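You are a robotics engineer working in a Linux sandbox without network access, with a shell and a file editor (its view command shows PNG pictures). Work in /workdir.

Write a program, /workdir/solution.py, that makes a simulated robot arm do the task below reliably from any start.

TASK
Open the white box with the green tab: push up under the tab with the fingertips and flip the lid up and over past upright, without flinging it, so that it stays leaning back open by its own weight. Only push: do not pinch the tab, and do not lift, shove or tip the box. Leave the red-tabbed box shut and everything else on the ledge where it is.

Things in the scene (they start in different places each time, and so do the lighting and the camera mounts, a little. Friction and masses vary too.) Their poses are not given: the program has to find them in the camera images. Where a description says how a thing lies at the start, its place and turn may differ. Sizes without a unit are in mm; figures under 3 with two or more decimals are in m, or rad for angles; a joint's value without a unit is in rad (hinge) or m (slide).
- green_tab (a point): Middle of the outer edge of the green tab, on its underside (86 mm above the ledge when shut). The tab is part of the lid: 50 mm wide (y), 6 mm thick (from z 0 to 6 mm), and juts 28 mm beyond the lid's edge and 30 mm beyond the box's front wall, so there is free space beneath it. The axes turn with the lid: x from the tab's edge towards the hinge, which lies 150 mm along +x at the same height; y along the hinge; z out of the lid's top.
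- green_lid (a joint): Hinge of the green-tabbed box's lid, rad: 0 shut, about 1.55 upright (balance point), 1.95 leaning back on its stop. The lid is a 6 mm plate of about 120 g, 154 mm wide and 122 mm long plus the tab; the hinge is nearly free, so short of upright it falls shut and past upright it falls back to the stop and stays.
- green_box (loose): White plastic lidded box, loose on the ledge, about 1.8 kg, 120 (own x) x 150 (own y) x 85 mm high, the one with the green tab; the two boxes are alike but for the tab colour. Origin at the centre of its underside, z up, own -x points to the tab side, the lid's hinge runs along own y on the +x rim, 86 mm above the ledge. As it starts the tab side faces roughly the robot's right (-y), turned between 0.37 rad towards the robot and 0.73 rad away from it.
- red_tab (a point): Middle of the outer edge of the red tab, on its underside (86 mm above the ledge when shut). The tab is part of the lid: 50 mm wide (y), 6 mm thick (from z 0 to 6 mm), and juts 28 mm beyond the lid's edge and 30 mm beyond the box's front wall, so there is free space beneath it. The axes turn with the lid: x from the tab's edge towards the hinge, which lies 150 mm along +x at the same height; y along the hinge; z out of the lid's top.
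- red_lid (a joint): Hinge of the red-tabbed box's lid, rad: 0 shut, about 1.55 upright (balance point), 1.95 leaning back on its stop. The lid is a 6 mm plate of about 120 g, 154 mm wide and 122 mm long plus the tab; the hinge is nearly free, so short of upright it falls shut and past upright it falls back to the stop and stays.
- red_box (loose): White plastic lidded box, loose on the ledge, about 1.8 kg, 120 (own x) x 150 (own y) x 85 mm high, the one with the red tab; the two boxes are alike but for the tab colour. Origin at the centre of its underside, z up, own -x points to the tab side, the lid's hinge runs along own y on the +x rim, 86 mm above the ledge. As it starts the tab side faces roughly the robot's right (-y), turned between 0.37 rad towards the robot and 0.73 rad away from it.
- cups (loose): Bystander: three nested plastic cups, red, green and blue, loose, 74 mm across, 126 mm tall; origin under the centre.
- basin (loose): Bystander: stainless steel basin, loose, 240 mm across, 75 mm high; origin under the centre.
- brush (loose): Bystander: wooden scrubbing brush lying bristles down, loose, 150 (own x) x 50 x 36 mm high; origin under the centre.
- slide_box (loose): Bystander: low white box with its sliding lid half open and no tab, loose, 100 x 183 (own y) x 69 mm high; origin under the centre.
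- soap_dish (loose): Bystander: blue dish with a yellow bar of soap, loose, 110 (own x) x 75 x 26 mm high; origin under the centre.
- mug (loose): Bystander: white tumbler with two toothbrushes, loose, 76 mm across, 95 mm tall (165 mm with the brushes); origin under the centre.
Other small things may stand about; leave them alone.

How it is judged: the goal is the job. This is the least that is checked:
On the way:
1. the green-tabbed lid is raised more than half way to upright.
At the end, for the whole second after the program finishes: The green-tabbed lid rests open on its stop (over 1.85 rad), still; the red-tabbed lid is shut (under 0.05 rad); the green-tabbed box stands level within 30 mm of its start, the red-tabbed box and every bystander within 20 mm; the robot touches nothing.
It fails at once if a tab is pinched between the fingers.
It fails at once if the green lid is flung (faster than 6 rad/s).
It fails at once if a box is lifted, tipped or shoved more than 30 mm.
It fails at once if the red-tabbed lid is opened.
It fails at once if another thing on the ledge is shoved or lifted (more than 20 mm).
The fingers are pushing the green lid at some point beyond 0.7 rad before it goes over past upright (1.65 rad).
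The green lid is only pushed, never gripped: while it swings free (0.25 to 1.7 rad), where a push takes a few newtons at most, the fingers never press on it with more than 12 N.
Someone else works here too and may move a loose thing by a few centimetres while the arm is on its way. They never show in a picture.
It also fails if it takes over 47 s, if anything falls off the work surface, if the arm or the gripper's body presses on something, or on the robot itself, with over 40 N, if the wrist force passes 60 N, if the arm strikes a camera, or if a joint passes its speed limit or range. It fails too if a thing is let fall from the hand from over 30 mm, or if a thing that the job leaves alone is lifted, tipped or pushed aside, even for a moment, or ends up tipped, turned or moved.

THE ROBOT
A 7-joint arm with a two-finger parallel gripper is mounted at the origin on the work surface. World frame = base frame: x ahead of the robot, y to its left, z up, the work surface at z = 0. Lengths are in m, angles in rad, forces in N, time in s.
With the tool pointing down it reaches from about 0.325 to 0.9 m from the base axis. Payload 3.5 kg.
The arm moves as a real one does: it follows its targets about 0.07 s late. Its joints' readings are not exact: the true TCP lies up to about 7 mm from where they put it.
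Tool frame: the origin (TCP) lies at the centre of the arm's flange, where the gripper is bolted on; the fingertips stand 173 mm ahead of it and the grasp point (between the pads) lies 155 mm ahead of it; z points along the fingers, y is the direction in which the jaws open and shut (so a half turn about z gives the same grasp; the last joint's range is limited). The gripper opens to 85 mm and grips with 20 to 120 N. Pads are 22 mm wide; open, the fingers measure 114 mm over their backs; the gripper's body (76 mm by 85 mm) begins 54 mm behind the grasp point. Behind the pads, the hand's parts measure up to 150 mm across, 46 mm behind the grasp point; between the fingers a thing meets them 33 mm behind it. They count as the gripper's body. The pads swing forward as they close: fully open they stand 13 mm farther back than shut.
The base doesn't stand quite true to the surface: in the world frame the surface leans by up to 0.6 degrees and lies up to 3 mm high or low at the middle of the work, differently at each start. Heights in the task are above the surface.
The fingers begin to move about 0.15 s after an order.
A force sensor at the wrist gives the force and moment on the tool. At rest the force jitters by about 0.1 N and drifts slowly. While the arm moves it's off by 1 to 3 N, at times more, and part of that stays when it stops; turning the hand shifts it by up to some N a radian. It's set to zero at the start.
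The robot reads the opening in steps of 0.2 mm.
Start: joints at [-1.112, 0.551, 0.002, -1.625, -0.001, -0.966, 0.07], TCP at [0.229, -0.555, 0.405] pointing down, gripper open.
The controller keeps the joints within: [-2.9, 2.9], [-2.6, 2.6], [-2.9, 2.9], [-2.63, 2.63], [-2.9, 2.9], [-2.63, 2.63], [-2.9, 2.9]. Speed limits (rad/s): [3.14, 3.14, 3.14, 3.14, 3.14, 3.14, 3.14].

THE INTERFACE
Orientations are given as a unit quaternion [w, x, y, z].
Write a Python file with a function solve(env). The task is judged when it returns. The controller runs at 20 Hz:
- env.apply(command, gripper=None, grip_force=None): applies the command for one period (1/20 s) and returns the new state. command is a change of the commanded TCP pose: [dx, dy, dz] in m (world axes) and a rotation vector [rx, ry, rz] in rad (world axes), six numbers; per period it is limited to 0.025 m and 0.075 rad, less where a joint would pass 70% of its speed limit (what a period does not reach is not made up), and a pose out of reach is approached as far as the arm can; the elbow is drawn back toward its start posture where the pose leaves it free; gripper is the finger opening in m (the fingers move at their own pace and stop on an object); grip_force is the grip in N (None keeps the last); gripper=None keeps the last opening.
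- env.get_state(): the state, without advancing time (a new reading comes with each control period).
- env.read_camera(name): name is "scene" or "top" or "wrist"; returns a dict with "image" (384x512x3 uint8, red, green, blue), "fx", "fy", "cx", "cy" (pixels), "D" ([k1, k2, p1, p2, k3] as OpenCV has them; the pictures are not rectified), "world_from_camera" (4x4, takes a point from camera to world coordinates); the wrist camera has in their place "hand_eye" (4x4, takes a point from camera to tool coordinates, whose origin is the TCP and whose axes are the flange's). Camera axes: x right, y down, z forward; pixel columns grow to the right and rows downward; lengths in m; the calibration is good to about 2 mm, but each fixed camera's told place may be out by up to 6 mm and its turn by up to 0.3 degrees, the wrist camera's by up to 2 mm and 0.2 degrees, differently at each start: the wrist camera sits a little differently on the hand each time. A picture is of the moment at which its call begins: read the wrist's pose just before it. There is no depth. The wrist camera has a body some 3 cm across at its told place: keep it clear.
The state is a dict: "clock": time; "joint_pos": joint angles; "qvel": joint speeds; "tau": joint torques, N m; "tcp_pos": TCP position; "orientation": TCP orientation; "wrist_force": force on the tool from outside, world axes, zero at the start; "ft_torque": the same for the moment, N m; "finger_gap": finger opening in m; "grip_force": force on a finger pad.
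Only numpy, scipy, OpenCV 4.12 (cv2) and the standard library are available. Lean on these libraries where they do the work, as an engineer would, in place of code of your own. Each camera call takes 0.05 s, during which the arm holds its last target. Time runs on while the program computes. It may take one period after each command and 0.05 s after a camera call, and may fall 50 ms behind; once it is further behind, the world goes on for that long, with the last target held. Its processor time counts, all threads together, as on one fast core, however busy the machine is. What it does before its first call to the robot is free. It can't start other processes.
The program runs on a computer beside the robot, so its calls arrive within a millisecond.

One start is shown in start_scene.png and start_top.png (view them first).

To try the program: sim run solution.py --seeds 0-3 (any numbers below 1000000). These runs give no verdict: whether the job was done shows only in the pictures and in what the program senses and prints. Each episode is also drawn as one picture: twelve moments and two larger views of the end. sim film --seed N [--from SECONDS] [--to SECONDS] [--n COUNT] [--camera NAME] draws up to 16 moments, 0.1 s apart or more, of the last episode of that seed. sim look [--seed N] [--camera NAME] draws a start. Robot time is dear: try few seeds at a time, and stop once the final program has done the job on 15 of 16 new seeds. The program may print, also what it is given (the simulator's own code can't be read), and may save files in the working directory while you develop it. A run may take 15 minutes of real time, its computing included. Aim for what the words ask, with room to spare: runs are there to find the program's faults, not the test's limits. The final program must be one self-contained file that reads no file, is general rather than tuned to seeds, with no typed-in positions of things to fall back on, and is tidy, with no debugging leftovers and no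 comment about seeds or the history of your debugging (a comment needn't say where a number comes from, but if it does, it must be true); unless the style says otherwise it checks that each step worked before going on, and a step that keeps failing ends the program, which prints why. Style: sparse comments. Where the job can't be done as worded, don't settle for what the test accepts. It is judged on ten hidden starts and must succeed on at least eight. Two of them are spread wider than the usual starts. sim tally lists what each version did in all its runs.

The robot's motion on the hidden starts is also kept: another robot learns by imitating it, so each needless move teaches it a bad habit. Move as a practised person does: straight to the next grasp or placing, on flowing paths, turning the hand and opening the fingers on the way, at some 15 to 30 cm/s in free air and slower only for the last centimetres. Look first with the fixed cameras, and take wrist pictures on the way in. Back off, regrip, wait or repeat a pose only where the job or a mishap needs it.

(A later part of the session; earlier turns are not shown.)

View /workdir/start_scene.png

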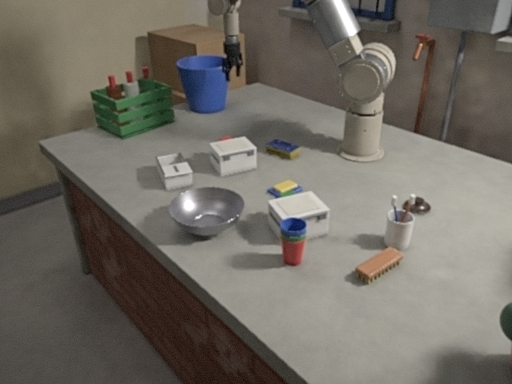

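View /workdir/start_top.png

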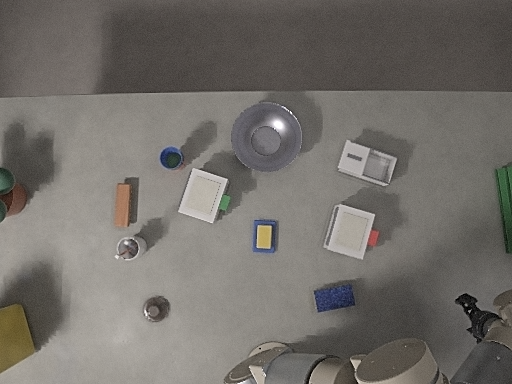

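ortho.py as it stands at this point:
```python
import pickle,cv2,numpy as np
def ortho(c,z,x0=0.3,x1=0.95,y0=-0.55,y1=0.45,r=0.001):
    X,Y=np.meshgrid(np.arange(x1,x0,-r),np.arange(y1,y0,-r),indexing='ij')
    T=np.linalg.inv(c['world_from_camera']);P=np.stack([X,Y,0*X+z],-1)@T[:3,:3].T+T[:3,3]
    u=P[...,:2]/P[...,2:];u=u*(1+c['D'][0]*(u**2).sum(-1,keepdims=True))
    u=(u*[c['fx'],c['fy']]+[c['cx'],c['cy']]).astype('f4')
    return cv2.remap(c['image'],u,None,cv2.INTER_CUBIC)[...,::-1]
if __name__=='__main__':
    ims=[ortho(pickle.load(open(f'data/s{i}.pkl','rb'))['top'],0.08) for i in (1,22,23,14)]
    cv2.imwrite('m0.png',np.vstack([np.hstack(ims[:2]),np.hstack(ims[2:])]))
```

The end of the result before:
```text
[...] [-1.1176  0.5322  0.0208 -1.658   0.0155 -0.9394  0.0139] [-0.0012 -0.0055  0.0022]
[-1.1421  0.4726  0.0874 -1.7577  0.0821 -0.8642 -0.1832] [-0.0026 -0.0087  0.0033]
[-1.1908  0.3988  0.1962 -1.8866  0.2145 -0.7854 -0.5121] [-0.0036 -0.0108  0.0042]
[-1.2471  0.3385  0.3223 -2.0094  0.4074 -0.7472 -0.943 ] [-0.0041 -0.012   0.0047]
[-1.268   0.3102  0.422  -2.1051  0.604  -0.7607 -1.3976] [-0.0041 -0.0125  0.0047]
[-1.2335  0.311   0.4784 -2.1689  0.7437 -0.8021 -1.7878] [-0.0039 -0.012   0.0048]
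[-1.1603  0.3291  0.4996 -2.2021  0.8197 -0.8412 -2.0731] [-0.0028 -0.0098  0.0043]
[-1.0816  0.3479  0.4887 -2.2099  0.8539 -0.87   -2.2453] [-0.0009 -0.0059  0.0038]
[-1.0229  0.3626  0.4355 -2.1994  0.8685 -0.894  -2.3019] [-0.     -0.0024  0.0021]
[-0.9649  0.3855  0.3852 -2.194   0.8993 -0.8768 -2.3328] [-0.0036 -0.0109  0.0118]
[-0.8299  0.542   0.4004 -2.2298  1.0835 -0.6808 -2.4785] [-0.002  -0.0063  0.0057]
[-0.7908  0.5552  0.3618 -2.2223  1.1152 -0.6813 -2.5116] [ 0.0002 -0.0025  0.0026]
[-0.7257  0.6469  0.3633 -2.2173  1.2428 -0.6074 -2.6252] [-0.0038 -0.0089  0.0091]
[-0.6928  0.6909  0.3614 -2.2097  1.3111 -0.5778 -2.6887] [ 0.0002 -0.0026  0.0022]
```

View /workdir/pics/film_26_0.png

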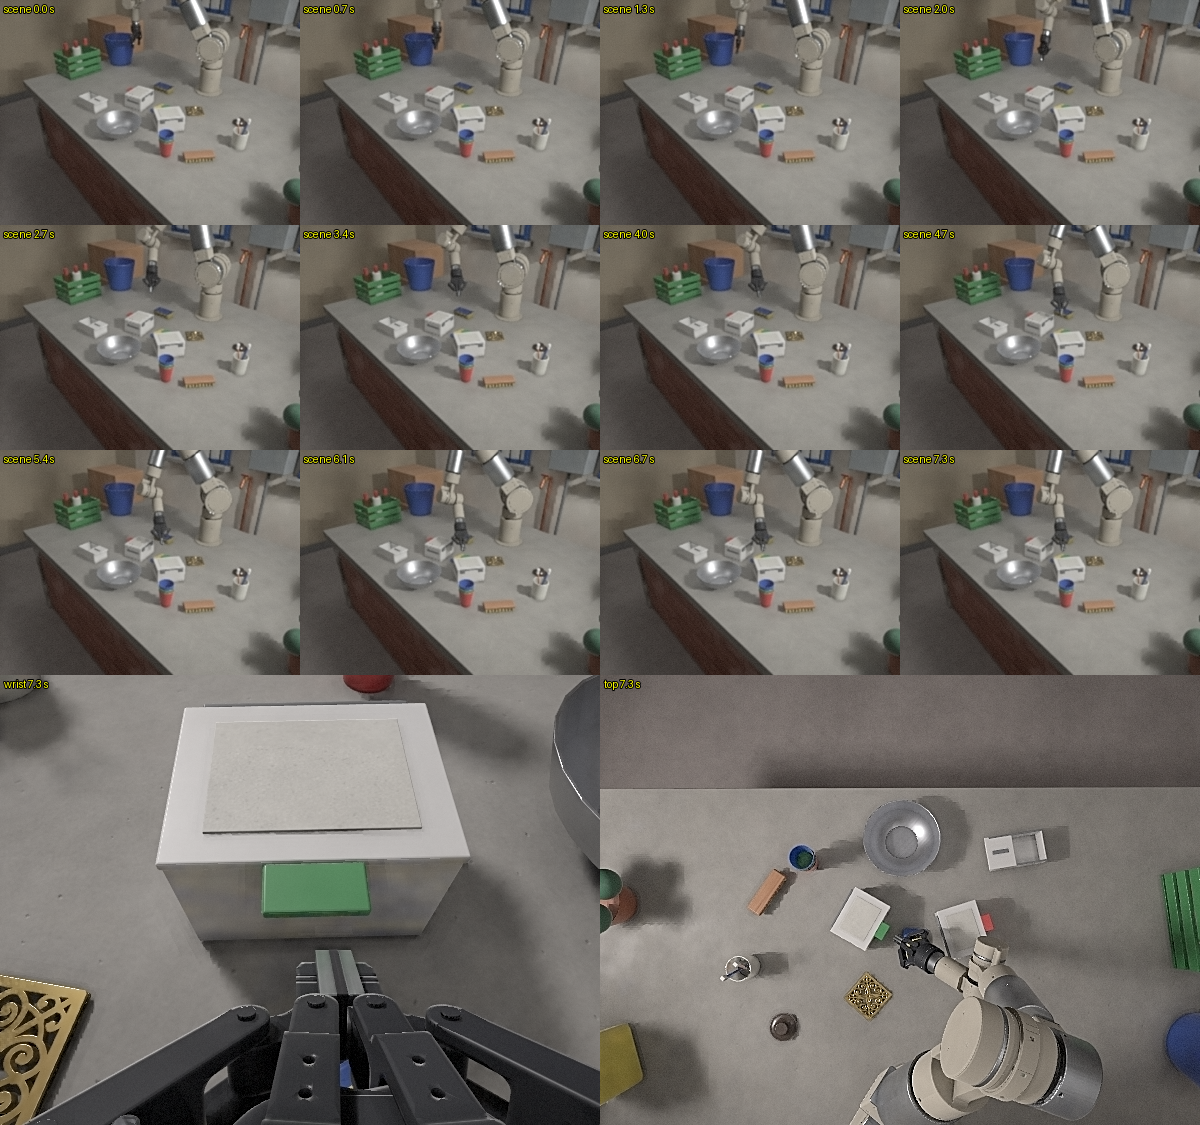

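```bash
cd /workdir; cat > arm.py <<'E'
import numpy as np,cv2
SG=[1,1,1,-1,1,-1,1]
OFF=np.array([[0,.1173,.3439],[0,0,.5265],[0,-.0943,0],[0,0,.3921],[0,-.0643,0],[0,0,.1645],[0,0,0]])
Q0=np.array([-1.112,0.551,0.002,-1.625,-0.001,-0.966,0.07]);LIM=np.array([2.9,2.6,2.9,2.63,2.9,2.63,2.9])
def rz(a):c,s=np.cos(a),np.sin(a);return np.array([[c,-s,0],[s,c,0],[0,0,1]])
def ry(a):c,s=np.cos(a),np.sin(a);return np.array([[c,0,s],[0,1,0],[-s,0,c]])
def log(R):
    v=np.array([R[2,1]-R[1,2],R[0,2]-R[2,0],R[1,0]-R[0,1]])/2;n=np.linalg.norm(v)
    return v*np.arctan2(n,(np.trace(R)-1)/2)/max(n,1e-15)
def fk(q):
    R=np.eye(3);p=np.zeros(3);ax=[];o=[]
    for i in range(7):
        R=R@(ry if i%2 else rz)(SG[i]*q[i]);ax.append(SG[i]*R[:,1 if i%2 else 2]);o.append(p);p=p+R@OFF[i]
    ax=np.array(ax);o=np.array(o)
    return p,R@rz(3.1412),np.vstack([np.cross(ax,p-o).T,ax.T]),o
def step(q,pt,Rt,k=0.1,W=np.ones(7)):
    for it in range(2):
        p,R,J,_=fk(q);Ji=J.T@np.linalg.inv(J@J.T+1e-5*np.eye(6))
        dq=Ji@np.r_[pt-p,log(Rt@R.T)]
        if it==0:dq+=k*(np.eye(7)-Ji@J)@(W*(Q0-q))
        q=q+np.clip(dq,-.3,.3)
    return q
if __name__=='__main__':
    import pickle
    from scipy.spatial.transform import Rotation as Ro
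    np.set_printoptions(precision=3,suppress=True,linewidth=160)
    for f,n in(('data/p_5276610.pkl',200),('data/p_5219283.pkl',42)):
      L=pickle.load(open(f,'rb'))[1][:n]
      for W in (np.ones(7),np.array([1,1,1,1,0,0,0]),np.array([0,0,1,0,0,0,0])):
        for k in (0.01,.02,.05,.1,.15,.2,.4):
            q=Q0;e=[]
            for s,p,r in L:
                q=step(q,s['tcp_pos'],Ro.from_quat(np.roll(s['orientation'],-1)).as_matrix(),k,W);e.append(q-s['joint_pos'])
            print(W,k,np.abs(e).max(0))
E
python3 arm.py
```

```text
[1. 1. 1. 1. 1. 1. 1.] 0.01 [0.363 0.04  0.594 0.138 0.241 0.363 0.306]
[1. 1. 1. 1. 1. 1. 1.] 0.02 [0.381 0.045 0.633 0.149 0.279 0.387 0.354]
[1. 1. 1. 1. 1. 1. 1.] 0.05 [0.454 0.068 0.809 0.215 0.565 0.5   0.703]
[1. 1. 1. 1. 1. 1. 1.] 0.1 [0.478 0.074 0.918 0.338 1.2   0.63  1.405]
[1. 1. 1. 1. 1. 1. 1.] 0.15 [0.54  0.079 0.969 0.394 1.643 0.71  1.82 ]
[1. 1. 1. 1. 1. 1. 1.] 0.2 [0.601 0.091 1.081 0.408 1.867 0.758 2.007]
[1. 1. 1. 1. 1. 1. 1.] 0.4 [0.67  0.131 1.218 0.444 2.029 0.799 2.132]
[1 1 1 1 0 0 0] 0.01 [0.16  0.018 0.243 0.056 0.063 0.147 0.08 ]
[1 1 1 1 0 0 0] 0.02 [0.048 0.004 0.07  0.016 0.017 0.042 0.02 ]
[1 1 1 1 0 0 0] 0.05 [0.146 0.026 0.197 0.048 0.035 0.068 0.053]
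[1 1 1 1 0 0 0] 0.1 [0.241 0.045 0.323 0.08  0.063 0.097 0.088]
[1 1 1 1 0 0 0] 0.15 [0.278 0.056 0.37  0.092 0.082 0.109 0.105]
[1 1 1 1 0 0 0] 0.2 [0.297 0.061 0.394 0.099 0.095 0.115 0.116]
[1 1 1 1 0 0 0] 0.4 [0.323 0.071 0.428 0.109 0.118 0.123 0.135]
[0 0 1 0 0 0 0] 0.01 [0.201 0.022 0.308 0.071 0.084 0.187 0.107]
[0 0 1 0 0 0 0] 0.02 [0.092 0.013 0.129 0.031 0.032 0.075 0.044]
[0 0 1 0 0 0 0] 0.05 [0.109 0.016 0.158 0.037 0.034 0.096 0.038]
[0 0 1 0 0 0 0] 0.1 [0.211 0.044 0.283 0.07  0.067 0.171 0.079]
[0 0 1 0 0 0 0] 0.15 [0.265 0.057 0.355 0.088 0.079 0.192 0.096]
[0 0 1 0 0 0 0] 0.2 [0.294 0.063 0.394 0.097 0.084 0.202 0.107]
[0 0 1 0 0 0 0] 0.4 [0.336 0.071 0.451 0.111 0.094 0.216 0.123]
[1. 1. 1. 1. 1. 1. 1.] 0.01 [0.024 0.031 0.107 0.033 0.082 0.005 0.037]
[1. 1. 1. 1. 1. 1. 1.] 0.02 [0.024 0.031 0.106 0.032 0.081 0.005 0.037]
[1. 1. 1. 1. 1. 1. 1.] 0.05 [0.025 0.029 0.099 0.03  0.076 0.004 0.037]
[1. 1. 1. 1. 1. 1. 1.] 0.1 [0.025 0.027 0.087 0.026 0.066 0.004 0.036]
[1. 1. 1. 1. 1. 1. 1.] 0.15 [0.025 0.026 0.08  0.024 0.059 0.003 0.035]
[1. 1. 1. 1. 1. 1. 1.] 0.2 [0.025 0.025 0.075 0.023 0.056 0.003 0.034]
[1. 1. 1. 1. 1. 1. 1.] 0.4 [0.025 0.023 0.066 0.02  0.049 0.002 0.033]
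[1 1 1 1 0 0 0] 0.01 [0.006 0.009 0.031 0.01  0.023 0.001 0.011]
[1 1 1 1 0 0 0] 0.02 [0.011 0.011 0.038 0.012 0.029 0.001 0.015]
[1 1 1 1 0 0 0] 0.05 [0.057 0.054 0.2   0.067 0.145 0.005 0.075]
[1 1 1 1 0 0 0] 0.1 [0.114 0.093 0.361 0.125 0.251 0.009 0.139]
[1 1 1 1 0 0 0] 0.15 [0.15  0.11  0.444 0.157 0.303 0.015 0.175]
[1 1 1 1 0 0 0] 0.2 [0.173 0.119 0.49  0.174 0.33  0.02  0.196]
[1 1 1 1 0 0 0] 0.4 [0.212 0.13  0.556 0.2   0.369 0.028 0.228]
[0 0 1 0 0 0 0] 0.01 [0.017 0.023 0.079 0.024 0.061 0.004 0.027]
[0 0 1 0 0 0 0] 0.02 [0.011 0.015 0.053 0.017 0.04  0.002 0.018]
[0 0 1 0 0 0 0] 0.05 [0.009 0.007 0.022 0.007 0.016 0.    0.011]
[0 0 1 0 0 0 0] 0.1 [0.031 0.026 0.085 0.026 0.061 0.003 0.039]
[0 0 1 0 0 0 0] 0.15 [0.048 0.039 0.127 0.04  0.09  0.004 0.059]
[0 0 1 0 0 0 0] 0.2 [0.061 0.047 0.155 0.049 0.109 0.004 0.072]
[0 0 1 0 0 0 0] 0.4 [0.088 0.062 0.202 0.064 0.141 0.006 0.099]
```

```bash
cd /workdir; cat > ex.py <<'E'
from arm import *
from scipy.spatial.transform import Rotation as Ro
import itertools,sys
from multiprocessing import Pool
np.set_printoptions(precision=2,suppress=True,linewidth=170)
W=np.array([1,1,1,1,0,0,0])
def roll(a):
    x,y,yaw,head,beta,rl=a
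    p0,R0,_,_=fk(Q0);t0=p0+R0@[0,0,.173];a0=np.arctan2(R0[1,0],R0[0,0])
    ax=np.array([-np.sin(head),np.cos(head),0]);e=np.array([np.cos(yaw),np.sin(yaw),0])
    t1=np.array([x,y,.062]);q=Q0;Q=[]
    for u in np.linspace(0,1,90):
        w=min(1,u/.7);w=w*w*(3-2*w);v=u*u*(3-2*u)
        R=Ro.from_rotvec(-ax*w*(np.pi/2-beta)).as_matrix()@rz(w*(head-rl-a0))@R0
        c=t1+.12*np.array([-np.cos(head),-np.sin(head),1.2])
        t=t0*(1-v)**2+2*v*(1-v)*c+v*v*t1
        q=step(q,t-R[:,2]*.173,R,.022,W);Q.append(q)
    for th in np.linspace(-.15,1.75,50):
        t=np.array([x,y,.08])+e*(.145-.138*np.cos(th))+[0,0,.138*np.sin(th)]
        q=step(q,t-R[:,2]*.173,R,.022,W);Q.append(q)
    return np.array(Q)
if __name__=='__main__':
  for f,rl in ((1,0),(.5,0)):
    A=[(x,y,yaw,min(yaw,1.4+f*(yaw-1.4)),.82,rl) for x in(.4,.66) for y in(-.41,-.18,.07,.26) for yaw in(.8,1.57,2.35)]
    for a,Q in zip(A,Pool(4).map(roll,A)):print(np.array(a[:4]),Q.min(0)[2:],Q.max(0)[2:],(np.abs(np.diff(Q,axis=0)).max()*20).round(1))
    print()
E
OMP_NUM_THREADS=1 python3 ex.py
```

```text
[ 0.4  -0.41  0.8   0.8 ] [ 0.   -1.72 -0.   -1.13 -2.28] [ 0.52 -1.61  0.75 -0.94  0.07] 1.0
[ 0.4  -0.41  1.57  1.57] [ 0.   -1.67 -0.08 -1.63 -2.46] [ 0.71 -1.23  0.37 -0.97  0.07] 1.1
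[ 0.4  -0.41  2.35  2.35] [ 0.   -1.7  -0.46 -1.93 -2.92] [ 0.83 -1.09 -0.   -0.97  0.07] 1.4
[ 0.4  -0.18  0.8   0.8 ] [ 0.   -2.19 -0.   -0.98 -2.66] [ 0.47 -1.62  1.07 -0.58  0.07] 1.2
[ 0.4  -0.18  1.57  1.57] [ 0.   -2.06 -0.01 -1.26 -2.45] [ 0.63 -1.62  0.62 -0.97  0.07] 1.1
[ 0.4  -0.18  2.35  2.35] [ 0.   -2.07 -0.23 -1.55 -2.72] [ 0.79 -1.6   0.18 -0.97  0.07] 1.3
[0.4  0.07 0.8  0.8 ] [ 0.   -2.58 -0.   -0.97 -3.61] [ 0.69 -1.62  2.12 -0.27  0.07] 1.6
[0.4  0.07 1.57 1.57] [ 0.   -2.24 -0.   -1.07 -2.48] [ 0.66 -1.62  0.95 -0.54  0.07] 1.1
[0.4  0.07 2.35 2.35] [ 0.   -2.2  -0.12 -1.27 -2.4 ] [ 0.84 -1.62  0.49 -0.97  0.07] 1.2
[0.4  0.26 0.8  0.8 ] [ 0.   -2.72 -0.   -1.04 -3.55] [ 0.57 -1.62  2.81 -0.23  0.07] 2.8
[0.4  0.26 1.57 1.57] [ 0.   -2.35 -0.   -1.   -2.59] [ 0.77 -1.62  1.16 -0.25  0.07] 1.1
[0.4  0.26 2.35 2.35] [ 0.   -2.1  -0.09 -1.13 -2.12] [ 0.91 -1.62  0.58 -0.8   0.07] 1.1
[ 0.66 -0.41  0.8   0.8 ] [ 0.   -1.62 -0.   -1.12 -1.81] [ 0.67 -1.18  0.47 -0.94  0.07] 0.9
[ 0.66 -0.41  1.57  1.57] [ 0.   -1.62 -0.6  -2.11 -2.02] [ 1.32 -0.32  0.16 -0.97  0.07] 1.1
[ 0.66 -0.41  2.35  2.35] [ 0.   -1.62 -1.54 -2.64 -3.37] [ 2.    0.54 -0.   -0.97  0.07] 10.7
[ 0.66 -0.18  0.8   0.8 ] [ 0.   -1.83 -0.   -0.99 -1.94] [ 0.66 -1.54  0.7  -0.53  0.07] 0.9
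[ 0.66 -0.18  1.57  1.57] [ 0.   -1.62 -0.02 -1.41 -2.02] [ 0.81 -1.26  0.41 -0.97  0.07] 1.0
[ 0.66 -0.18  2.35  2.35] [ 0.   -1.62 -0.48 -2.1  -2.39] [ 1.05 -0.65  0.08 -0.97  0.07] 1.2
[0.66 0.07 0.8  0.8 ] [ 0.   -2.16 -0.   -0.97 -2.15] [ 0.83 -1.62  1.12 -0.06  0.07] 1.0
[0.66 0.07 1.57 1.57] [ 0.   -1.73 -0.01 -1.13 -1.9 ] [ 0.81 -1.6   0.48 -0.83  0.07] 0.9
[0.66 0.07 2.35 2.35] [ 0.   -1.68 -0.23 -1.69 -2.14] [ 1.   -1.11  0.22 -0.97  0.07] 1.1
[0.66 0.26 0.8  0.8 ] [ 0.   -2.3  -0.   -0.97 -2.03] [ 1.26 -1.47  1.32  0.36  0.07] 1.6
[0.66 0.26 1.57 1.57] [ 0.   -1.9  -0.   -1.03 -1.71] [ 0.84 -1.53  0.41 -0.6   0.07] 0.9
[0.66 0.26 2.35 2.35] [ 0.   -1.78 -0.18 -1.52 -1.94] [ 1.03 -1.14  0.21 -0.97  0.07] 1.0

[ 0.4  -0.41  0.8   0.8 ] [ 0.   -1.72 -0.   -1.13 -2.28] [ 0.52 -1.61  0.75 -0.94  0.07] 1.0
[ 0.4  -0.41  1.57  1.48] [ 0.   -1.7  -0.05 -1.57 -2.44] [ 0.69 -1.27  0.42 -0.97  0.07] 1.1
[ 0.4  -0.41  2.35  1.88] [ 0.   -1.7  -0.23 -1.79 -2.74] [ 0.77 -1.12  0.15 -0.97  0.07] 1.2
[ 0.4  -0.18  0.8   0.8 ] [ 0.   -2.19 -0.   -0.98 -2.66] [ 0.47 -1.62  1.07 -0.58  0.07] 1.2
[ 0.4  -0.18  1.57  1.48] [ 0.   -2.09 -0.   -1.23 -2.44] [ 0.61 -1.62  0.67 -0.92  0.07] 1.1
[ 0.4  -0.18  2.35  1.88] [ 0.   -2.14 -0.07 -1.38 -2.64] [ 0.7  -1.62  0.39 -0.97  0.07] 1.2
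[0.4  0.07 0.8  0.8 ] [ 0.   -2.58 -0.   -0.97 -3.61] [ 0.69 -1.62  2.12 -0.27  0.07] 1.6
[0.4  0.07 1.57 1.48] [ 0.   -2.27 -0.   -1.05 -2.54] [ 0.64 -1.62  1.04 -0.49  0.07] 1.2
[0.4  0.07 2.35 1.88] [ 0.   -2.36 -0.03 -1.14 -2.43] [ 0.73 -1.62  0.8  -0.71  0.07] 1.1
[0.4  0.26 0.8  0.8 ] [ 0.   -2.72 -0.   -1.04 -3.55] [ 0.57 -1.62  2.81 -0.23  0.07] 2.8
[0.4  0.26 1.57 1.48] [ 0.   -2.39 -0.   -0.99 -2.89] [ 0.79 -1.62  1.48 -0.2   0.07] 1.2
[0.4  0.26 2.35 1.88] [ 0.   -2.3  -0.02 -1.04 -2.23] [ 0.8  -1.62  1.01 -0.46  0.07] 1.1
[ 0.66 -0.41  0.8   0.8 ] [ 0.   -1.62 -0.   -1.12 -1.81] [ 0.67 -1.18  0.47 -0.94  0.07] 0.9
[ 0.66 -0.41  1.57  1.48] [ 0.   -1.62 -0.25 -1.92 -2.01] [ 0.97 -0.5   0.26 -0.97  0.07] 1.0
[ 0.66 -0.41  2.35  1.88] [ 0.   -1.62 -1.61 -2.47 -2.49] [ 2.04 -0.11 -0.   -0.97  0.07] 7.9
[ 0.66 -0.18  0.8   0.8 ] [ 0.   -1.83 -0.   -0.99 -1.94] [ 0.66 -1.54  0.7  -0.53  0.07] 0.9
[ 0.66 -0.18  1.57  1.48] [ 0.   -1.62 -0.01 -1.34 -2.  ] [ 0.79 -1.33  0.46 -0.97  0.07] 1.0
[ 0.66 -0.18  2.35  1.88] [ 0.   -1.62 -0.15 -1.68 -2.23] [ 0.9  -1.02  0.32 -0.97  0.07] 1.0
[0.66 0.07 0.8  0.8 ] [ 0.   -2.16 -0.   -0.97 -2.15] [ 0.83 -1.62  1.12 -0.06  0.07] 1.0
[0.66 0.07 1.57 1.48] [ 0.   -1.76 -0.   -1.1  -1.89] [ 0.79 -1.62  0.53 -0.75  0.07] 0.9
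[0.66 0.07 2.35 1.88] [ 0.   -1.75 -0.04 -1.3  -2.  ] [ 0.88 -1.43  0.46 -0.97  0.07] 1.0
[0.66 0.26 0.8  0.8 ] [ 0.   -2.3  -0.   -0.97 -2.03] [ 1.26 -1.47  1.32  0.36  0.07] 1.6
[0.66 0.26 1.57 1.48] [ 0.   -1.93 -0.   -1.02 -1.71] [ 0.83 -1.58  0.46 -0.52  0.07] 0.9
[0.66 0.26 2.35 1.88] [ 0.   -1.81 -0.02 -1.13 -1.77] [ 0.91 -1.49  0.44 -0.85  0.07] 0.9
```

```bash
cd /workdir; cat > solution.py <<'E'
"""Flip open the lid of the green-tabbed box by pushing up under its tab with shut fingers.

A box pose is [x, y, z, yaw] of the shut tab's frame: origin under the middle of the tab's
outer edge, x towards the hinge. A hand pose is [x, y, z, heading, pitch]: the upper edge of
the fingertips, the way the hand faces, and how far below level the fingers point.
"""
import cv2
import numpy as np
from scipy.interpolate import BPoly
from scipy.ndimage import gaussian_filter1d
from scipy.optimize import least_squares
from scipy.spatial.transform import Rotation

PERIOD = 0.05
ATTEMPTS = 3

TAB_HEIGHT = 0.086
TAB_LENGTH = 0.028
TAB_HALF = 0.025
LID_HALF = 0.077
PLATE = 0.006
HINGE = 0.150
TINT_LEVEL = {"green": 0.12, "red": 0.27}

FINGERTIP = np.array([0.011, 0.0, 0.173])
FINGERTIP_HALF = 0.010
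TIP_TO_WRIST = 0.338
WRIST_RADII = (0.42, 0.79)
MAX_SKEW = 0.65
PITCH = np.radians(45)
STEEP_PITCH = np.radians(57)

HOOK_DEPTH = 0.011
ENTRY_GAP = 0.010
LIFT_CHECK = 0.45
RELEASE_ANGLE = 1.72
OPEN_ANGLE = 1.85
LOOK_DISTANCES = (0.17, 0.10, 0.045)

FREE_SPEED = 0.27
TURN_SPEED = 1.3
ACCELERATION = 0.6
BUMP_FORCE = 8.0

# Where each stretch of the path ends, in samples.
REACHED, HOOKED, RELEASED, CLEAR = 200, 240, 320, 350

UP = np.array([0.0, 0.0, 1.0])
LID_OUTLINE = np.array([
    (TAB_LENGTH, -TAB_HALF, PLATE), (TAB_LENGTH, -LID_HALF, PLATE), (HINGE, -LID_HALF, PLATE),
    (HINGE, LID_HALF, PLATE), (TAB_LENGTH, LID_HALF, PLATE), (TAB_LENGTH, TAB_HALF, PLATE)])
TAB_OUTLINE = np.array([
    (0, -TAB_HALF, PLATE), (TAB_LENGTH, -TAB_HALF, PLATE), (TAB_LENGTH, TAB_HALF, PLATE),
    (0, TAB_HALF, PLATE), (0, -TAB_HALF, PLATE)])


class Mishap(Exception):
    pass


def level(angle):
    return np.array([np.cos(angle), np.sin(angle), 0.0])


def wrap(angle):
    return (angle + np.pi) % (2 * np.pi) - np.pi


def to_world(box, points):
    return box[:3] + points @ np.array([level(box[3]), level(box[3] + np.pi / 2), UP])


def tool_rotation(state):
    return Rotation.from_quat(np.roll(state["orientation"], -1))


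def hand_rotation(pose):
    return Rotation.from_euler("ZY", pose[..., 3:] + [0, np.pi / 2]) * Rotation.from_euler("z", np.pi)


def finger_axis(heading, pitch):
    return np.cos(pitch) * level(heading) - np.sin(pitch) * UP


class View:
    """One picture and the geometry of the camera that took it."""

    def __init__(self, env, name):
        state = env.get_state()
        shot = env.read_camera(name)
        if name == "wrist":
            tool = np.c_[tool_rotation(state).as_matrix(), state["tcp_pos"]]
            pose = tool @ shot["hand_eye"]
        else:
            pose = np.asarray(shot["world_from_camera"])
        self.axes, self.origin = pose[:3, :3], pose[:3, 3]
        self.matrix = np.array([[shot["fx"], 0, shot["cx"]], [0, shot["fy"], shot["cy"]], [0, 0, 1]])
        self.distortion = np.asarray(shot["D"], float)

        image = cv2.GaussianBlur(shot["image"].astype(np.float32), (3, 3), 0.7)
        sparse = image[::8, ::8] + 1
        cast = np.median(sparse / sparse.mean(2, keepdims=True), axis=(0, 1))
        r, g, b = (plane / share for plane, share in zip(cv2.split(image), cast))
        self.grey = (r + g + b) / 3
        self.green = g - (r + b) / 2
        self.tint = {"green": (g - np.maximum(r, b)) / (g + 15), "red": (r - np.maximum(g, b)) / (r + 15)}

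    def mask(self, colour):
        return (self.tint[colour] > TINT_LEVEL[colour]).astype(np.uint8)

    def project(self, points):
        local = (points.reshape(-1, 3) - self.origin) @ self.axes
        pixels = cv2.projectPoints(local, np.zeros(3), np.zeros(3), self.matrix, self.distortion)[0][:, 0]
        pixels[np.hypot(local[:, 0], local[:, 1]) > 1.3 * local[:, 2]] = -1000
        return pixels.reshape(points.shape[:-1] + (2,))

    def on_plane(self, pixels, height):
        flat = cv2.undistortPoints(pixels.astype(float), self.matrix, self.distortion)[:, 0]
        rays = np.c_[flat, np.ones(len(flat))] @ self.axes.T
        return self.origin + rays * ((height - self.origin[2]) / rays[:, 2:])


def sample(image, pixels):
    return cv2.remap(image, pixels.astype(np.float32), None, cv2.INTER_LINEAR, borderValue=np.nan)


def edge_points(outline, count):
    """Points along an anticlockwise outline, and the outward direction at each."""
    sides = np.diff(outline, axis=0)
    points = outline[:-1, None] + np.linspace(0.12, 0.88, count)[:, None] * sides[:, None]
    outward = np.cross(sides, UP) / np.linalg.norm(sides, axis=1, keepdims=True)
    return points.reshape(-1, 3), np.repeat(outward, count, axis=0)


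def find_box(view, colour):
    """Rough pose of a shut box: a tab-sized patch of colour joined to a bright lid. None if unseen."""
    rim, outward = edge_points(LID_OUTLINE, 6)
    bands = np.array([rim - 0.007 * outward, rim + 0.007 * outward])
    best, best_score = None, 0.4
    for contour in cv2.findContours(view.mask(colour), cv2.RETR_EXTERNAL, cv2.CHAIN_APPROX_SIMPLE)[0]:
        if cv2.contourArea(contour) < 40:
            continue
        patch = view.on_plane(contour, TAB_HEIGHT + PLATE)[:, :2]
        centre, size, angle = cv2.minAreaRect(patch.astype(np.float32))
        if not (0.018 < min(size) < 0.048 and 0.036 < max(size) < 0.072):
            continue
        across = np.radians(angle + (90 if size[0] > size[1] else 0))
        yaws = (across + np.linspace(-0.3, 0.3, 21) + [[0], [np.pi]]).ravel()
        boxes = [np.r_[centre - TAB_LENGTH / 2 * level(yaw)[:2], TAB_HEIGHT, wrap(yaw)] for yaw in yaws]
        pixels = view.project(np.array([to_world(box, bands) for box in boxes]))
        inside, outside = sample(view.grey, pixels[:, 0]), sample(view.grey, pixels[:, 1])
        scores = np.nan_to_num(np.tanh(5 * (inside - outside) / (inside + 1))).mean(1)
        if scores.max() > best_score:
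            best, best_score = boxes[scores.argmax()], scores.max()
    return best


def find_edges(view, image, box, points, outward, reach):
    """Look across each model edge for the sharpest fall in the image, within reach pixels."""
    pixels = view.project(to_world(box, points))
    along = view.project(to_world(box, points + 0.001 * np.cross(UP, outward))) - pixels
    normals = along[:, ::-1] * [-1, 1] / (np.linalg.norm(along, axis=1, keepdims=True) + 1e-9)
    steps = np.arange(-reach, reach + 0.1, 0.25)
    profiles = sample(image, pixels[:, None] + steps[:, None] * normals[:, None])
    falls = -4 * gaussian_filter1d(profiles, 4, axis=1, order=1, mode="nearest")
    seen = np.nan_to_num(falls.max(1)) > 2
    edges = pixels + steps[falls.argmax(1), None] * normals
    return np.c_[points, edges, normals][seen]


def measure_box(view):
    """Pose of the shut green box from the edges of its lid and tab, seen close up. None if unseen."""
    box = find_box(view, "green")
    if box is None:
        return None
    lid, lid_outward = edge_points(LID_OUTLINE[1:-1], 14)
    tab, tab_outward = edge_points(TAB_OUTLINE, 8)
    # Where a side of the tab faces the camera, the green ends at that side's lower edge.
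    placed = to_world(box, tab)
    facing = np.sum((to_world(box, tab_outward) - box[:3]) * (view.origin - placed), axis=1) > 0
    tab[facing & (tab_outward[:, 0] < 0.5), 2] = 0

    def misfit(pose, found):
        return np.sum((view.project(to_world(pose, found[:, :3])) - found[:, 3:5]) * found[:, 5:], axis=1)

    for reach in (16, 7, 4):
        found = np.r_[find_edges(view, view.grey, box, lid, lid_outward, reach),
                      find_edges(view, view.green, box, tab, tab_outward, reach)]
        if len(found) < 40:
            return None
        fit = least_squares(misfit, box, args=(found,), loss="soft_l1", x_scale=[1, 1, 1, 10], max_nfev=10)
        box = fit.x
    return box if np.sum(np.abs(fit.fun) < 2) >= 40 and abs(box[2] - TAB_HEIGHT) < 0.02 else None


def lid_angle(view, box):
    """The hinge angle at which the tab best covers the green in the picture. None if none does."""
    radii, across, thick = np.array(np.meshgrid(
        [HINGE - TAB_LENGTH, HINGE], [-TAB_HALF, TAB_HALF], [0, PLATE])).reshape(3, -1)
    angles = np.arange(0, 2.1, 0.02)
    cos, sin = np.cos(angles)[:, None], np.sin(angles)[:, None]
    corners = np.broadcast_arrays(HINGE - radii * cos + thick * sin, across, radii * sin + thick * cos)
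    hulls = [cv2.convexHull(pixels.astype(np.float32))
             for pixels in view.project(to_world(box, np.stack(corners, axis=-1)))]
    best, best_overlap = None, 0.3
    for contour in cv2.findContours(view.mask("green"), cv2.RETR_EXTERNAL, cv2.CHAIN_APPROX_SIMPLE)[0]:
        if cv2.contourArea(contour) < 150:
            continue
        patch = cv2.convexHull(contour.astype(np.float32))
        for angle, hull in zip(angles, hulls):
            shared = cv2.intersectConvexConvex(patch, hull)[0] if hull.min() > -1000 else 0
            overlap = shared / (cv2.contourArea(patch) + cv2.contourArea(hull) - shared)
            if overlap > best_overlap:
                best, best_overlap = angle, overlap
    return best


def choose_stance(box, red_box):
    """The hand's skew from square to the box, which keeps the wrist in easy reach, and its pitch."""
    def skew_for(pitch):
        skews = np.linspace(-MAX_SKEW, MAX_SKEW, 53)
        radii = np.array([np.hypot(*(box[:3] - TIP_TO_WRIST * finger_axis(box[3] + skew, pitch))[:2])
                          for skew in skews])
        return skews[np.argmin(50 * np.abs(radii - np.clip(radii, *WRIST_RADII)) + np.abs(skews))]

    pitch = PITCH
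    if red_box is not None:
        # A steeper hand carries the gripper's body over a red box that stands close in front.
        body = box[:3] - 0.07 * level(box[3] + skew_for(pitch))
        outline = to_world(red_box, np.r_[LID_OUTLINE, TAB_OUTLINE])[:, :2].astype(np.float32)
        room = -cv2.pointPolygonTest(cv2.convexHull(outline), tuple(body[:2]), True)
        pitch = np.interp(room, [0.04, 0.09], [STEEP_PITCH, PITCH])
    return skew_for(pitch), pitch


def bezier(points, count):
    return BPoly(np.array(points)[:, None], [0, 1])(np.linspace(0, 1, count + 1))


def plan_path(start, box, skew, pitch):
    """Hand poses that reach the tab, scoop under it, follow it round the hinge and draw back."""
    heading = box[3] + skew
    fingers = finger_axis(heading, pitch)
    slope = np.tan(pitch) / np.cos(skew)

    def place(x, z):
        # A skewed hand leads with one corner of the fingertips.
        x = x - FINGERTIP_HALF * abs(np.sin(skew))
        return to_world(box, np.stack(np.broadcast_arrays(x, HOOK_DEPTH * np.tan(skew), z), axis=-1))

    gate = place(-ENTRY_GAP, 0.0)
    lead_in = gate - min(0.2, 0.5 * np.linalg.norm(gate - start[:3])) * fingers
    lead_out = np.r_[0.6 * start[:2] + 0.4 * lead_in[:2], max(start[2], lead_in[2])]
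    reach = bezier([start[:3], lead_out, lead_in, gate], REACHED)

    depth = HOOK_DEPTH + ENTRY_GAP
    scoop = bezier([gate, place(0.8 * depth - ENTRY_GAP, -0.8 * depth * slope),
                    place(HOOK_DEPTH, -1.25 * depth * slope), place(HOOK_DEPTH, -HOOK_DEPTH * slope)],
                   HOOKED - REACHED)

    # The tab's edge rides on the fingertips until the lid is as steep as they are; then their ends push.
    angles = np.linspace(0, RELEASE_ANGLE, RELEASED - HOOKED + 1)
    lean = np.maximum(angles, np.arctan(slope))
    hook = HOOK_DEPTH * np.hypot(1, slope)
    lift = place(HINGE * (1 - np.cos(angles)) + hook * np.cos(lean), HINGE * np.sin(angles) - hook * np.sin(lean))
    leave = bezier([lift[-1], lift[-1] - 0.06 * fingers], CLEAR - RELEASED)

    tips = np.r_[reach, scoop[1:], lift[1:], leave[1:]]
    travelled = np.r_[0, np.cumsum(np.linalg.norm(np.diff(tips, axis=0), axis=1))]
    share = np.minimum(travelled / max(travelled[REACHED] - 0.05, 0.5 * travelled[REACHED]), 1)
    turned = np.sin(share * np.pi / 2)[:, None]
    return np.c_[tips, start[3:] + turned * ([heading, pitch] - start[3:])]


def path_speeds():
    swing = (RELEASED - HOOKED) / RELEASE_ANGLE
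    marks = [(REACHED - 1, FREE_SPEED), (REACHED, 0.08), (REACHED + 20, 0.04), (HOOKED + 1, 0.04),
             (HOOKED + 0.3 * swing, 0.15), (HOOKED + 1.2 * swing, 0.15), (RELEASED - 2, 0.06),
             (RELEASED, 0.0), (RELEASED + 1, FREE_SPEED)]
    return np.interp(np.arange(CLEAR + 1), *zip(*marks))


def schedule(path, speeds):
    """The place along the path, in samples, for each control period, from rest to rest."""
    rotations = hand_rotation(path)
    flange = path[:, :3] - rotations.apply(FINGERTIP)
    turns = (rotations[1:] * rotations[:-1].inv()).magnitude()
    steps = np.max([np.linalg.norm(np.diff(path[:, :3], axis=0), axis=1),
                    np.linalg.norm(np.diff(flange, axis=0), axis=1), turns * FREE_SPEED / TURN_SPEED], axis=0)
    along = np.r_[0, np.cumsum(steps)]
    limits = np.r_[0, np.broadcast_to(speeds, len(path))[1:-1], 0]
    speeds = np.sqrt(np.min(limits ** 2 + 2 * ACCELERATION * np.abs(along - along[:, None]), axis=1))
    times = np.r_[0, np.cumsum(2 * steps / (speeds[1:] + speeds[:-1]))]
    ticks = np.arange(-PERIOD, times[-1] + 2 * PERIOD, PERIOD)
    progress = gaussian_filter1d(np.interp(ticks, times, along), 1, mode="nearest")
    return np.interp(progress, along, np.arange(len(path)))


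def pose_at(path, place):
    index = min(int(place), len(path) - 2)
    return path[index] + (place - index) * (path[index + 1] - path[index])


class Arm:
    """Takes the hand through poses, making up for tracking error and feeling for bumps."""

    def __init__(self, env):
        self.env = env
        state = env.get_state()
        self.position, self.rotation = np.array(state["tcp_pos"]), tool_rotation(state)
        facing = self.rotation.apply([1, 0, 0])
        tip = self.position + self.rotation.apply(FINGERTIP)
        self.pose = np.r_[tip, np.arctan2(facing[1], facing[0]), np.pi / 2]
        self.lag = np.zeros(6)
        self.clock = state["clock"]
        self.force_bias = np.array(state["wrist_force"])
        self.bumped = False

    def step(self, pose):
        rotation = hand_rotation(pose)
        position = pose[:3] - rotation.apply(FINGERTIP)
        command = np.r_[position - self.position, (rotation * self.rotation.inv()).as_rotvec()]
        state = self.env.apply(command, gripper=0.0, grip_force=20)

        decay = 0.07 / (0.07 + PERIOD)
        idle = max((state["clock"] - self.clock) / PERIOD - 1, 0)
        self.lag = decay * (self.lag * decay ** idle + command)
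        error = self.lag + np.r_[state["tcp_pos"] - position, (tool_rotation(state) * rotation.inv()).as_rotvec()]
        self.position = position + 0.12 * error[:3]
        self.rotation = Rotation.from_rotvec(0.12 * error[3:]) * rotation
        self.pose, self.clock = pose, state["clock"]

        force = state["wrist_force"] - self.force_bias
        self.force_bias += 0.03 * force
        self.bumped = np.linalg.norm(force) > BUMP_FORCE

    def follow(self, path, speed):
        for place in schedule(path, speed):
            self.step(pose_at(path, place))


class Opener:
    """Opens one box, keeping its pose up to date from the wrist camera."""

    def __init__(self, env, box, red_box):
        self.env, self.arm = env, Arm(env)
        self.box, self.red_box = box, red_box
        # The last joint only has room to bring the camera uppermost by turning anticlockwise.
        self.box[3] = self.arm.pose[3] + (box[3] - self.arm.pose[3]) % (2 * np.pi)

    def update_box(self, seen):
        if seen is not None:
            self.box = np.r_[seen[:3], self.box[3] + wrap(seen[3] - self.box[3])]
        return seen is not None

    def reach_tab(self):
        """Bring the fingertips up to the tab; returns the path and the rest of its schedule."""
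        start, stance = self.arm.pose, choose_stance(self.box, self.red_box)
        path = plan_path(start, self.box, *stance)
        places = schedule(path, path_speeds())
        ticks = np.arange(len(places))
        arrival = np.searchsorted(places, REACHED) - 1
        aim = eased = self.box
        looks, located, tick = LOOK_DISTANCES, False, 0.0
        while tick < arrival:
            distance = np.linalg.norm(self.arm.pose[:3] - path[REACHED, :3])
            if looks and distance < looks[0]:
                looks = [mark for mark in looks if mark <= distance]
                located = self.update_box(measure_box(View(self.env, "wrist")))
                if not located and not looks:
                    raise Mishap("the wrist camera did not find the tab")
            eased = eased + 0.35 * (self.box - eased)
            aim = aim + 0.35 * (eased - aim)
            # Slow down only while there is more to correct than the remaining way allows.
            pending = np.linalg.norm((self.box - aim) * [1, 1, 1, 0.1])
            tick = min(tick + min(1.0, (0.003 + 0.25 * distance) / (pending + 1e-9)), arrival)
            path = plan_path(start, aim, *stance)
            self.arm.step(pose_at(path, np.interp(tick, ticks, places)))
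            if self.arm.bumped:
                raise Mishap("the hand bumped into something on the way to the tab")
        state = self.env.get_state()
        tip = state["tcp_pos"] + self.arm.lag[:3] + tool_rotation(state).apply(FINGERTIP)
        if np.linalg.norm(tip - self.arm.pose[:3]) > 0.007 or state["finger_gap"] > 0.003:
            raise Mishap("the hand did not arrive at the tab with its fingers shut")
        return path, places[arrival + 1:]

    def flip_lid(self, path, places):
        check_at = HOOKED + (RELEASED - HOOKED) * LIFT_CHECK / RELEASE_ANGLE
        for place in places:
            self.arm.step(pose_at(path, place))
            if self.arm.bumped and place < RELEASED:
                self.arm.follow(path[REACHED - 5:int(place) + 1][::-1], 0.1)
                raise Mishap("the fingers met resistance at the lid")
            if place >= check_at:
                check_at = np.inf
                angle = lid_angle(View(self.env, "wrist"), self.box)
                if angle is not None and angle < LIFT_CHECK / 2:
                    raise Mishap("the lid did not rise with the fingers")
        angle = lid_angle(View(self.env, "wrist"), self.box)
        if angle is None or angle < OPEN_ANGLE:
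            raise Mishap("the lid was not seen leaning back on its stop")
        return angle

    def back_off(self):
        """Stand back above the front of the box and find it again."""
        pose = self.arm.pose
        goal = np.r_[self.box[:3] - 0.10 * level(pose[3]) + 0.11 * UP, pose[3:]]
        away = pose - np.r_[0.05 * finger_axis(*pose[3:]), 0, 0]
        self.arm.follow(bezier([pose, away, goal], 40), 0.2)
        return (self.update_box(measure_box(View(self.env, "wrist")))
                or self.update_box(find_box(View(self.env, "top"), "green")))


def solve(env):
    for _ in range(ATTEMPTS):
        view = View(env, "top")
        box = find_box(view, "green")
        if box is not None:
            break
    else:
        print("Stopped: the top camera shows no box with a green tab.")
        return

    opener = Opener(env, box, find_box(view, "red"))
    for attempt in range(1, ATTEMPTS + 1):
        try:
            angle = opener.flip_lid(*opener.reach_tab())
            print(f"Done: the lid leans open at {angle:.2f} rad.")
            return
        except Mishap as mishap:
            print(f"Attempt {attempt} failed: {mishap}.")
        if not opener.back_off():
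            print("Stopped: no shut box with a green tab is in sight.")
            return
    print(f"Stopped: the lid did not open in {ATTEMPTS} attempts.")
E
cat > off.py <<'E'
from solution import *
import solution as S, pickle,time,arm
from multiprocessing import Pool
np.set_printoptions(precision=4,suppress=True,linewidth=170)
class E:
    def __init__(s,st,c):s.st,s.c=st,c
    def get_state(s):return s.st
    def read_camera(s,n):return s.c
def roll(a):
    x,y,yaw=a;box=np.r_[np.array([x,y,.086])-.09*level(yaw),yaw]
    st=choose_stance(box,None);path=plan_path(START,box,*st);q=arm.Q0;Q=[]
    for pl in schedule(path,path_speeds()):
        p=pose_at(path,pl);R=hand_rotation(p);q=arm.step(q,p[:3]-R.apply(FINGERTIP),R.as_matrix(),.022,np.array([1,1,1,1,0,0,0]));Q.append(q)
    Q=np.array(Q);m=arm.LIM-np.abs(Q).max(0)
    return np.r_[a,st[0],m.min(),m.argmin()+1,Q[:,3].max(),np.abs(np.diff(Q,axis=0)).max()*20,len(Q)/20]
if __name__=='__main__':
    for i in range(24):
        d=pickle.load(open(f'data/s{i}.pkl','rb'));t=time.time();v=View(E(d['s'],d['top']),'top')
        g,r=find_box(v,'green'),find_box(v,'red');print(i,g,r,np.array(choose_stance(g,r)),round(time.time()-t,3))
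    for s,w,_ in pickle.load(open('data/p_5276610.pkl','rb'))[2]:
        t=time.time();v=View(E(s,w),'wrist');b=measure_box(v);print(find_box(v,'green'),b,time.time()-t,lid_angle(v,b))
    START=Arm(E(d['s'],0)).pose;print(START)
    A=[(x,y,w) for x in(.39,.46,.55,.65) for y in(-.33,-.2,-.09,.1,.2,.33) for w in(.75,1.2,1.7,2.3,2.65)]
    r=np.array(Pool(4).map(roll,A));print(r[(r[:,4]<.15)|(r[:,6]>-.45)|(r[:,7]>2)].round(2),r[:,-1].min(),r[:,-1].max())
E
OMP_NUM_THREADS=1 python3 off.py
```

```text
0 [0.5082 0.0803 0.086  1.0232] [ 0.5453 -0.2385  0.086   1.878 ] [0.075  0.7854] 0.01
1 [ 0.6197 -0.2671  0.086   2.1318] [0.5911 0.1867 0.086  1.5865] [-0.625   0.7854] 0.009
2 [0.5794 0.1358 0.086  1.5599] [ 0.4968 -0.2284  0.086   1.2202] [0.     0.7854] 0.006
3 [ 0.5859 -0.2675  0.086   2.1078] [0.5313 0.0817 0.086  1.5047] [-0.45    0.7854] 0.008
4 [0.5008 0.1125 0.086  0.9636] [ 0.5375 -0.2499  0.086   1.248 ] [0.2    0.7854] 0.005
5 [ 0.3947 -0.3612  0.086   1.6056] [0.5833 0.1472 0.086  1.4689] [0.     0.7854] 0.006
6 [0.4581 0.2004 0.086  1.4364] [ 0.6904 -0.2073  0.086   2.0411] [0.     0.7854] 0.005
7 [ 0.4314 -0.1773  0.086   1.6224] [0.6682 0.2225 0.086  2.2981] [0.     0.7854] 0.007
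8 [0.522  0.1985 0.086  2.2907] [ 0.606  -0.2035  0.086   1.5274] [0.     0.7854] 0.005
9 [ 0.5748 -0.2035  0.086   2.3269] [0.5412 0.2623 0.086  2.6558] [-0.375   0.7854] 0.005
10 [0.5849 0.0742 0.086  0.9821] [ 0.5519 -0.3441  0.086   2.1565] [0.     0.7854] 0.005
11 [0.448  0.2227 0.086  1.5704] [ 0.3642 -0.3521  0.086   0.8217] [0.     0.7854] 0.006
12 [ 0.44   -0.4099  0.086   1.4697] [0.5654 0.2328 0.086  1.3888] [0.     0.7854] 0.005
13 [ 0.446  -0.3446  0.086   1.434 ] [0.5776 0.1579 0.086  1.3653] [0.     0.7854] 0.005
14 [ 0.5329 -0.2353  0.086   2.2991] [0.6087 0.0453 0.086  1.6244] [-0.2     0.7854] 0.005
15 [0.5211 0.1436 0.086  1.5604] [ 0.4093 -0.3106  0.086   1.4416] [0.     0.7854] 0.005
16 [ 0.5226 -0.3917  0.086   1.2076] [0.6217 0.1696 0.086  2.2778] [0.     0.7854] 0.005
17 [0.5606 0.1134 0.086  1.2822] [ 0.4149 -0.346   0.086   1.8339] [0.     0.7854] 0.006
18 [ 0.4366 -0.334   0.086   0.7688] [0.5174 0.2137 0.086  2.0995] [0.     0.7854] 0.005
19 [ 0.4512 -0.2545  0.086   0.9074] [0.4525 0.2617 0.086  2.0177] [0.     0.7854] 0.005
20 [ 0.4207 -0.3763  0.086   1.7652] [0.5596 0.0833 0.086  2.4155] [0.     0.7854] 0.006
21 [0.4951 0.2282 0.086  1.2329] [ 0.4198 -0.3414  0.086   0.8576] [0.025  0.7854] 0.006
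22 [ 0.5467 -0.2551  0.086   1.7278] [0.5882 0.0035 0.086  2.2332] [0.     0.7854] 0.007
23 [0.6408 0.1327 0.086  1.5004] [ 0.4837 -0.2217  0.086   1.1961] [0.     0.7854] 0.005
[0.4991 0.0727 0.086  1.0069] [0.5025 0.077  0.0824 1.0629] 0.01985955238342285 0.0
[0.5013 0.0723 0.086  1.1008] [0.5025 0.0763 0.0836 1.0631] 0.013926506042480469 0.0
[0.5004 0.0737 0.086  1.0281] [0.5022 0.0757 0.0845 1.0607] 0.014180183410644531 0.0
[ 0.2325 -0.5618  0.2297 -1.1794  1.5708]
[[ 0.39 -0.33  0.75  0.    0.55  7.   -1.63  2.12  6.  ]
 [ 0.39 -0.33  2.65  0.58 -0.36  7.   -1.05  1.4   8.1 ]
 [ 0.39 -0.2   0.75  0.    0.31  7.   -1.63  2.34  6.1 ]
 [ 0.39 -0.2   2.65  0.    0.03  7.   -1.09  1.43  7.75]
 [ 0.39 -0.09  0.75  0.35  0.23  7.   -1.63  2.16  6.5 ]
 [ 0.39  0.1   0.75  0.65  0.03  7.   -1.63  2.09  7.  ]
 [ 0.39  0.2   0.75  0.65 -0.43  7.   -1.63  2.16  7.2 ]
 [ 0.39  0.33  0.75  0.65 -0.73  7.   -1.64  2.24  7.5 ]
 [ 0.46 -0.33  0.75  0.    0.63  4.   -1.63  2.01  6.05]
 [ 0.46 -0.33  2.65  0.65 -0.47  7.   -0.77  1.37  8.3 ]
 [ 0.46 -0.2   0.75  0.    0.43  7.   -1.63  2.23  6.15]
 [ 0.46 -0.09  0.75  0.18  0.28  7.   -1.63  2.21  6.4 ]
 [ 0.46  0.2   0.75  0.65  0.01  7.   -1.63  2.06  7.2 ]
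 [ 0.46  0.33  0.75  0.65 -0.37  7.   -1.64  2.12  7.55]
 [ 0.55 -0.33  2.3  -0.65  0.39  6.   -0.29  4.22  7.15]
 [ 0.55 -0.33  2.65  0.65 -1.75  7.    0.87  6.75  8.4 ]
 [ 0.55 -0.2   0.75  0.    0.55  4.   -1.63  2.05  6.2 ]
 [ 0.55 -0.09  0.75  0.    0.35  7.   -1.63  2.25  6.35]
 [ 0.55  0.1   0.75  0.38  0.26  7.   -1.63  2.08  6.85]
 [ 0.55  0.2   0.75  0.52  0.25  7.   -1.63  2.03  7.15]
 [ 0.55  0.2   1.2   0.    0.36  7.   -1.63  2.    7.05]
 [ 0.55  0.33  0.75  0.55 -0.05  7.   -1.63  1.93  7.55]
 [ 0.55  0.33  1.2   0.   -0.02  7.   -1.63  1.88  7.45]
 [ 0.65 -0.33  2.3  -0.65  0.04  6.    0.69  8.28  7.35]
 [ 0.65 -0.33  2.65 -0.65 -0.07  6.    0.44 12.    7.7 ]
 [ 0.65 -0.2   2.3  -0.65  0.64  6.   -0.4   1.37  7.35]
 [ 0.65 -0.2   2.65 -0.65  0.25  6.   -0.09 10.06  7.75]
 [ 0.65 -0.09  0.75  0.    0.49  4.   -1.63  2.02  6.45]
 [ 0.65 -0.09  2.65 -0.65  0.4   6.   -0.29  3.53  7.8 ]
 [ 0.65  0.1   0.75  0.   -0.1   7.   -1.63  2.06  6.85]
 [ 0.65  0.2   0.75  0.08 -0.19  7.   -1.63  1.95  7.2 ]
 [ 0.65  0.33  0.75  0.   -0.34  7.   -1.63  1.8   7.65]] 6.0 8.55
```

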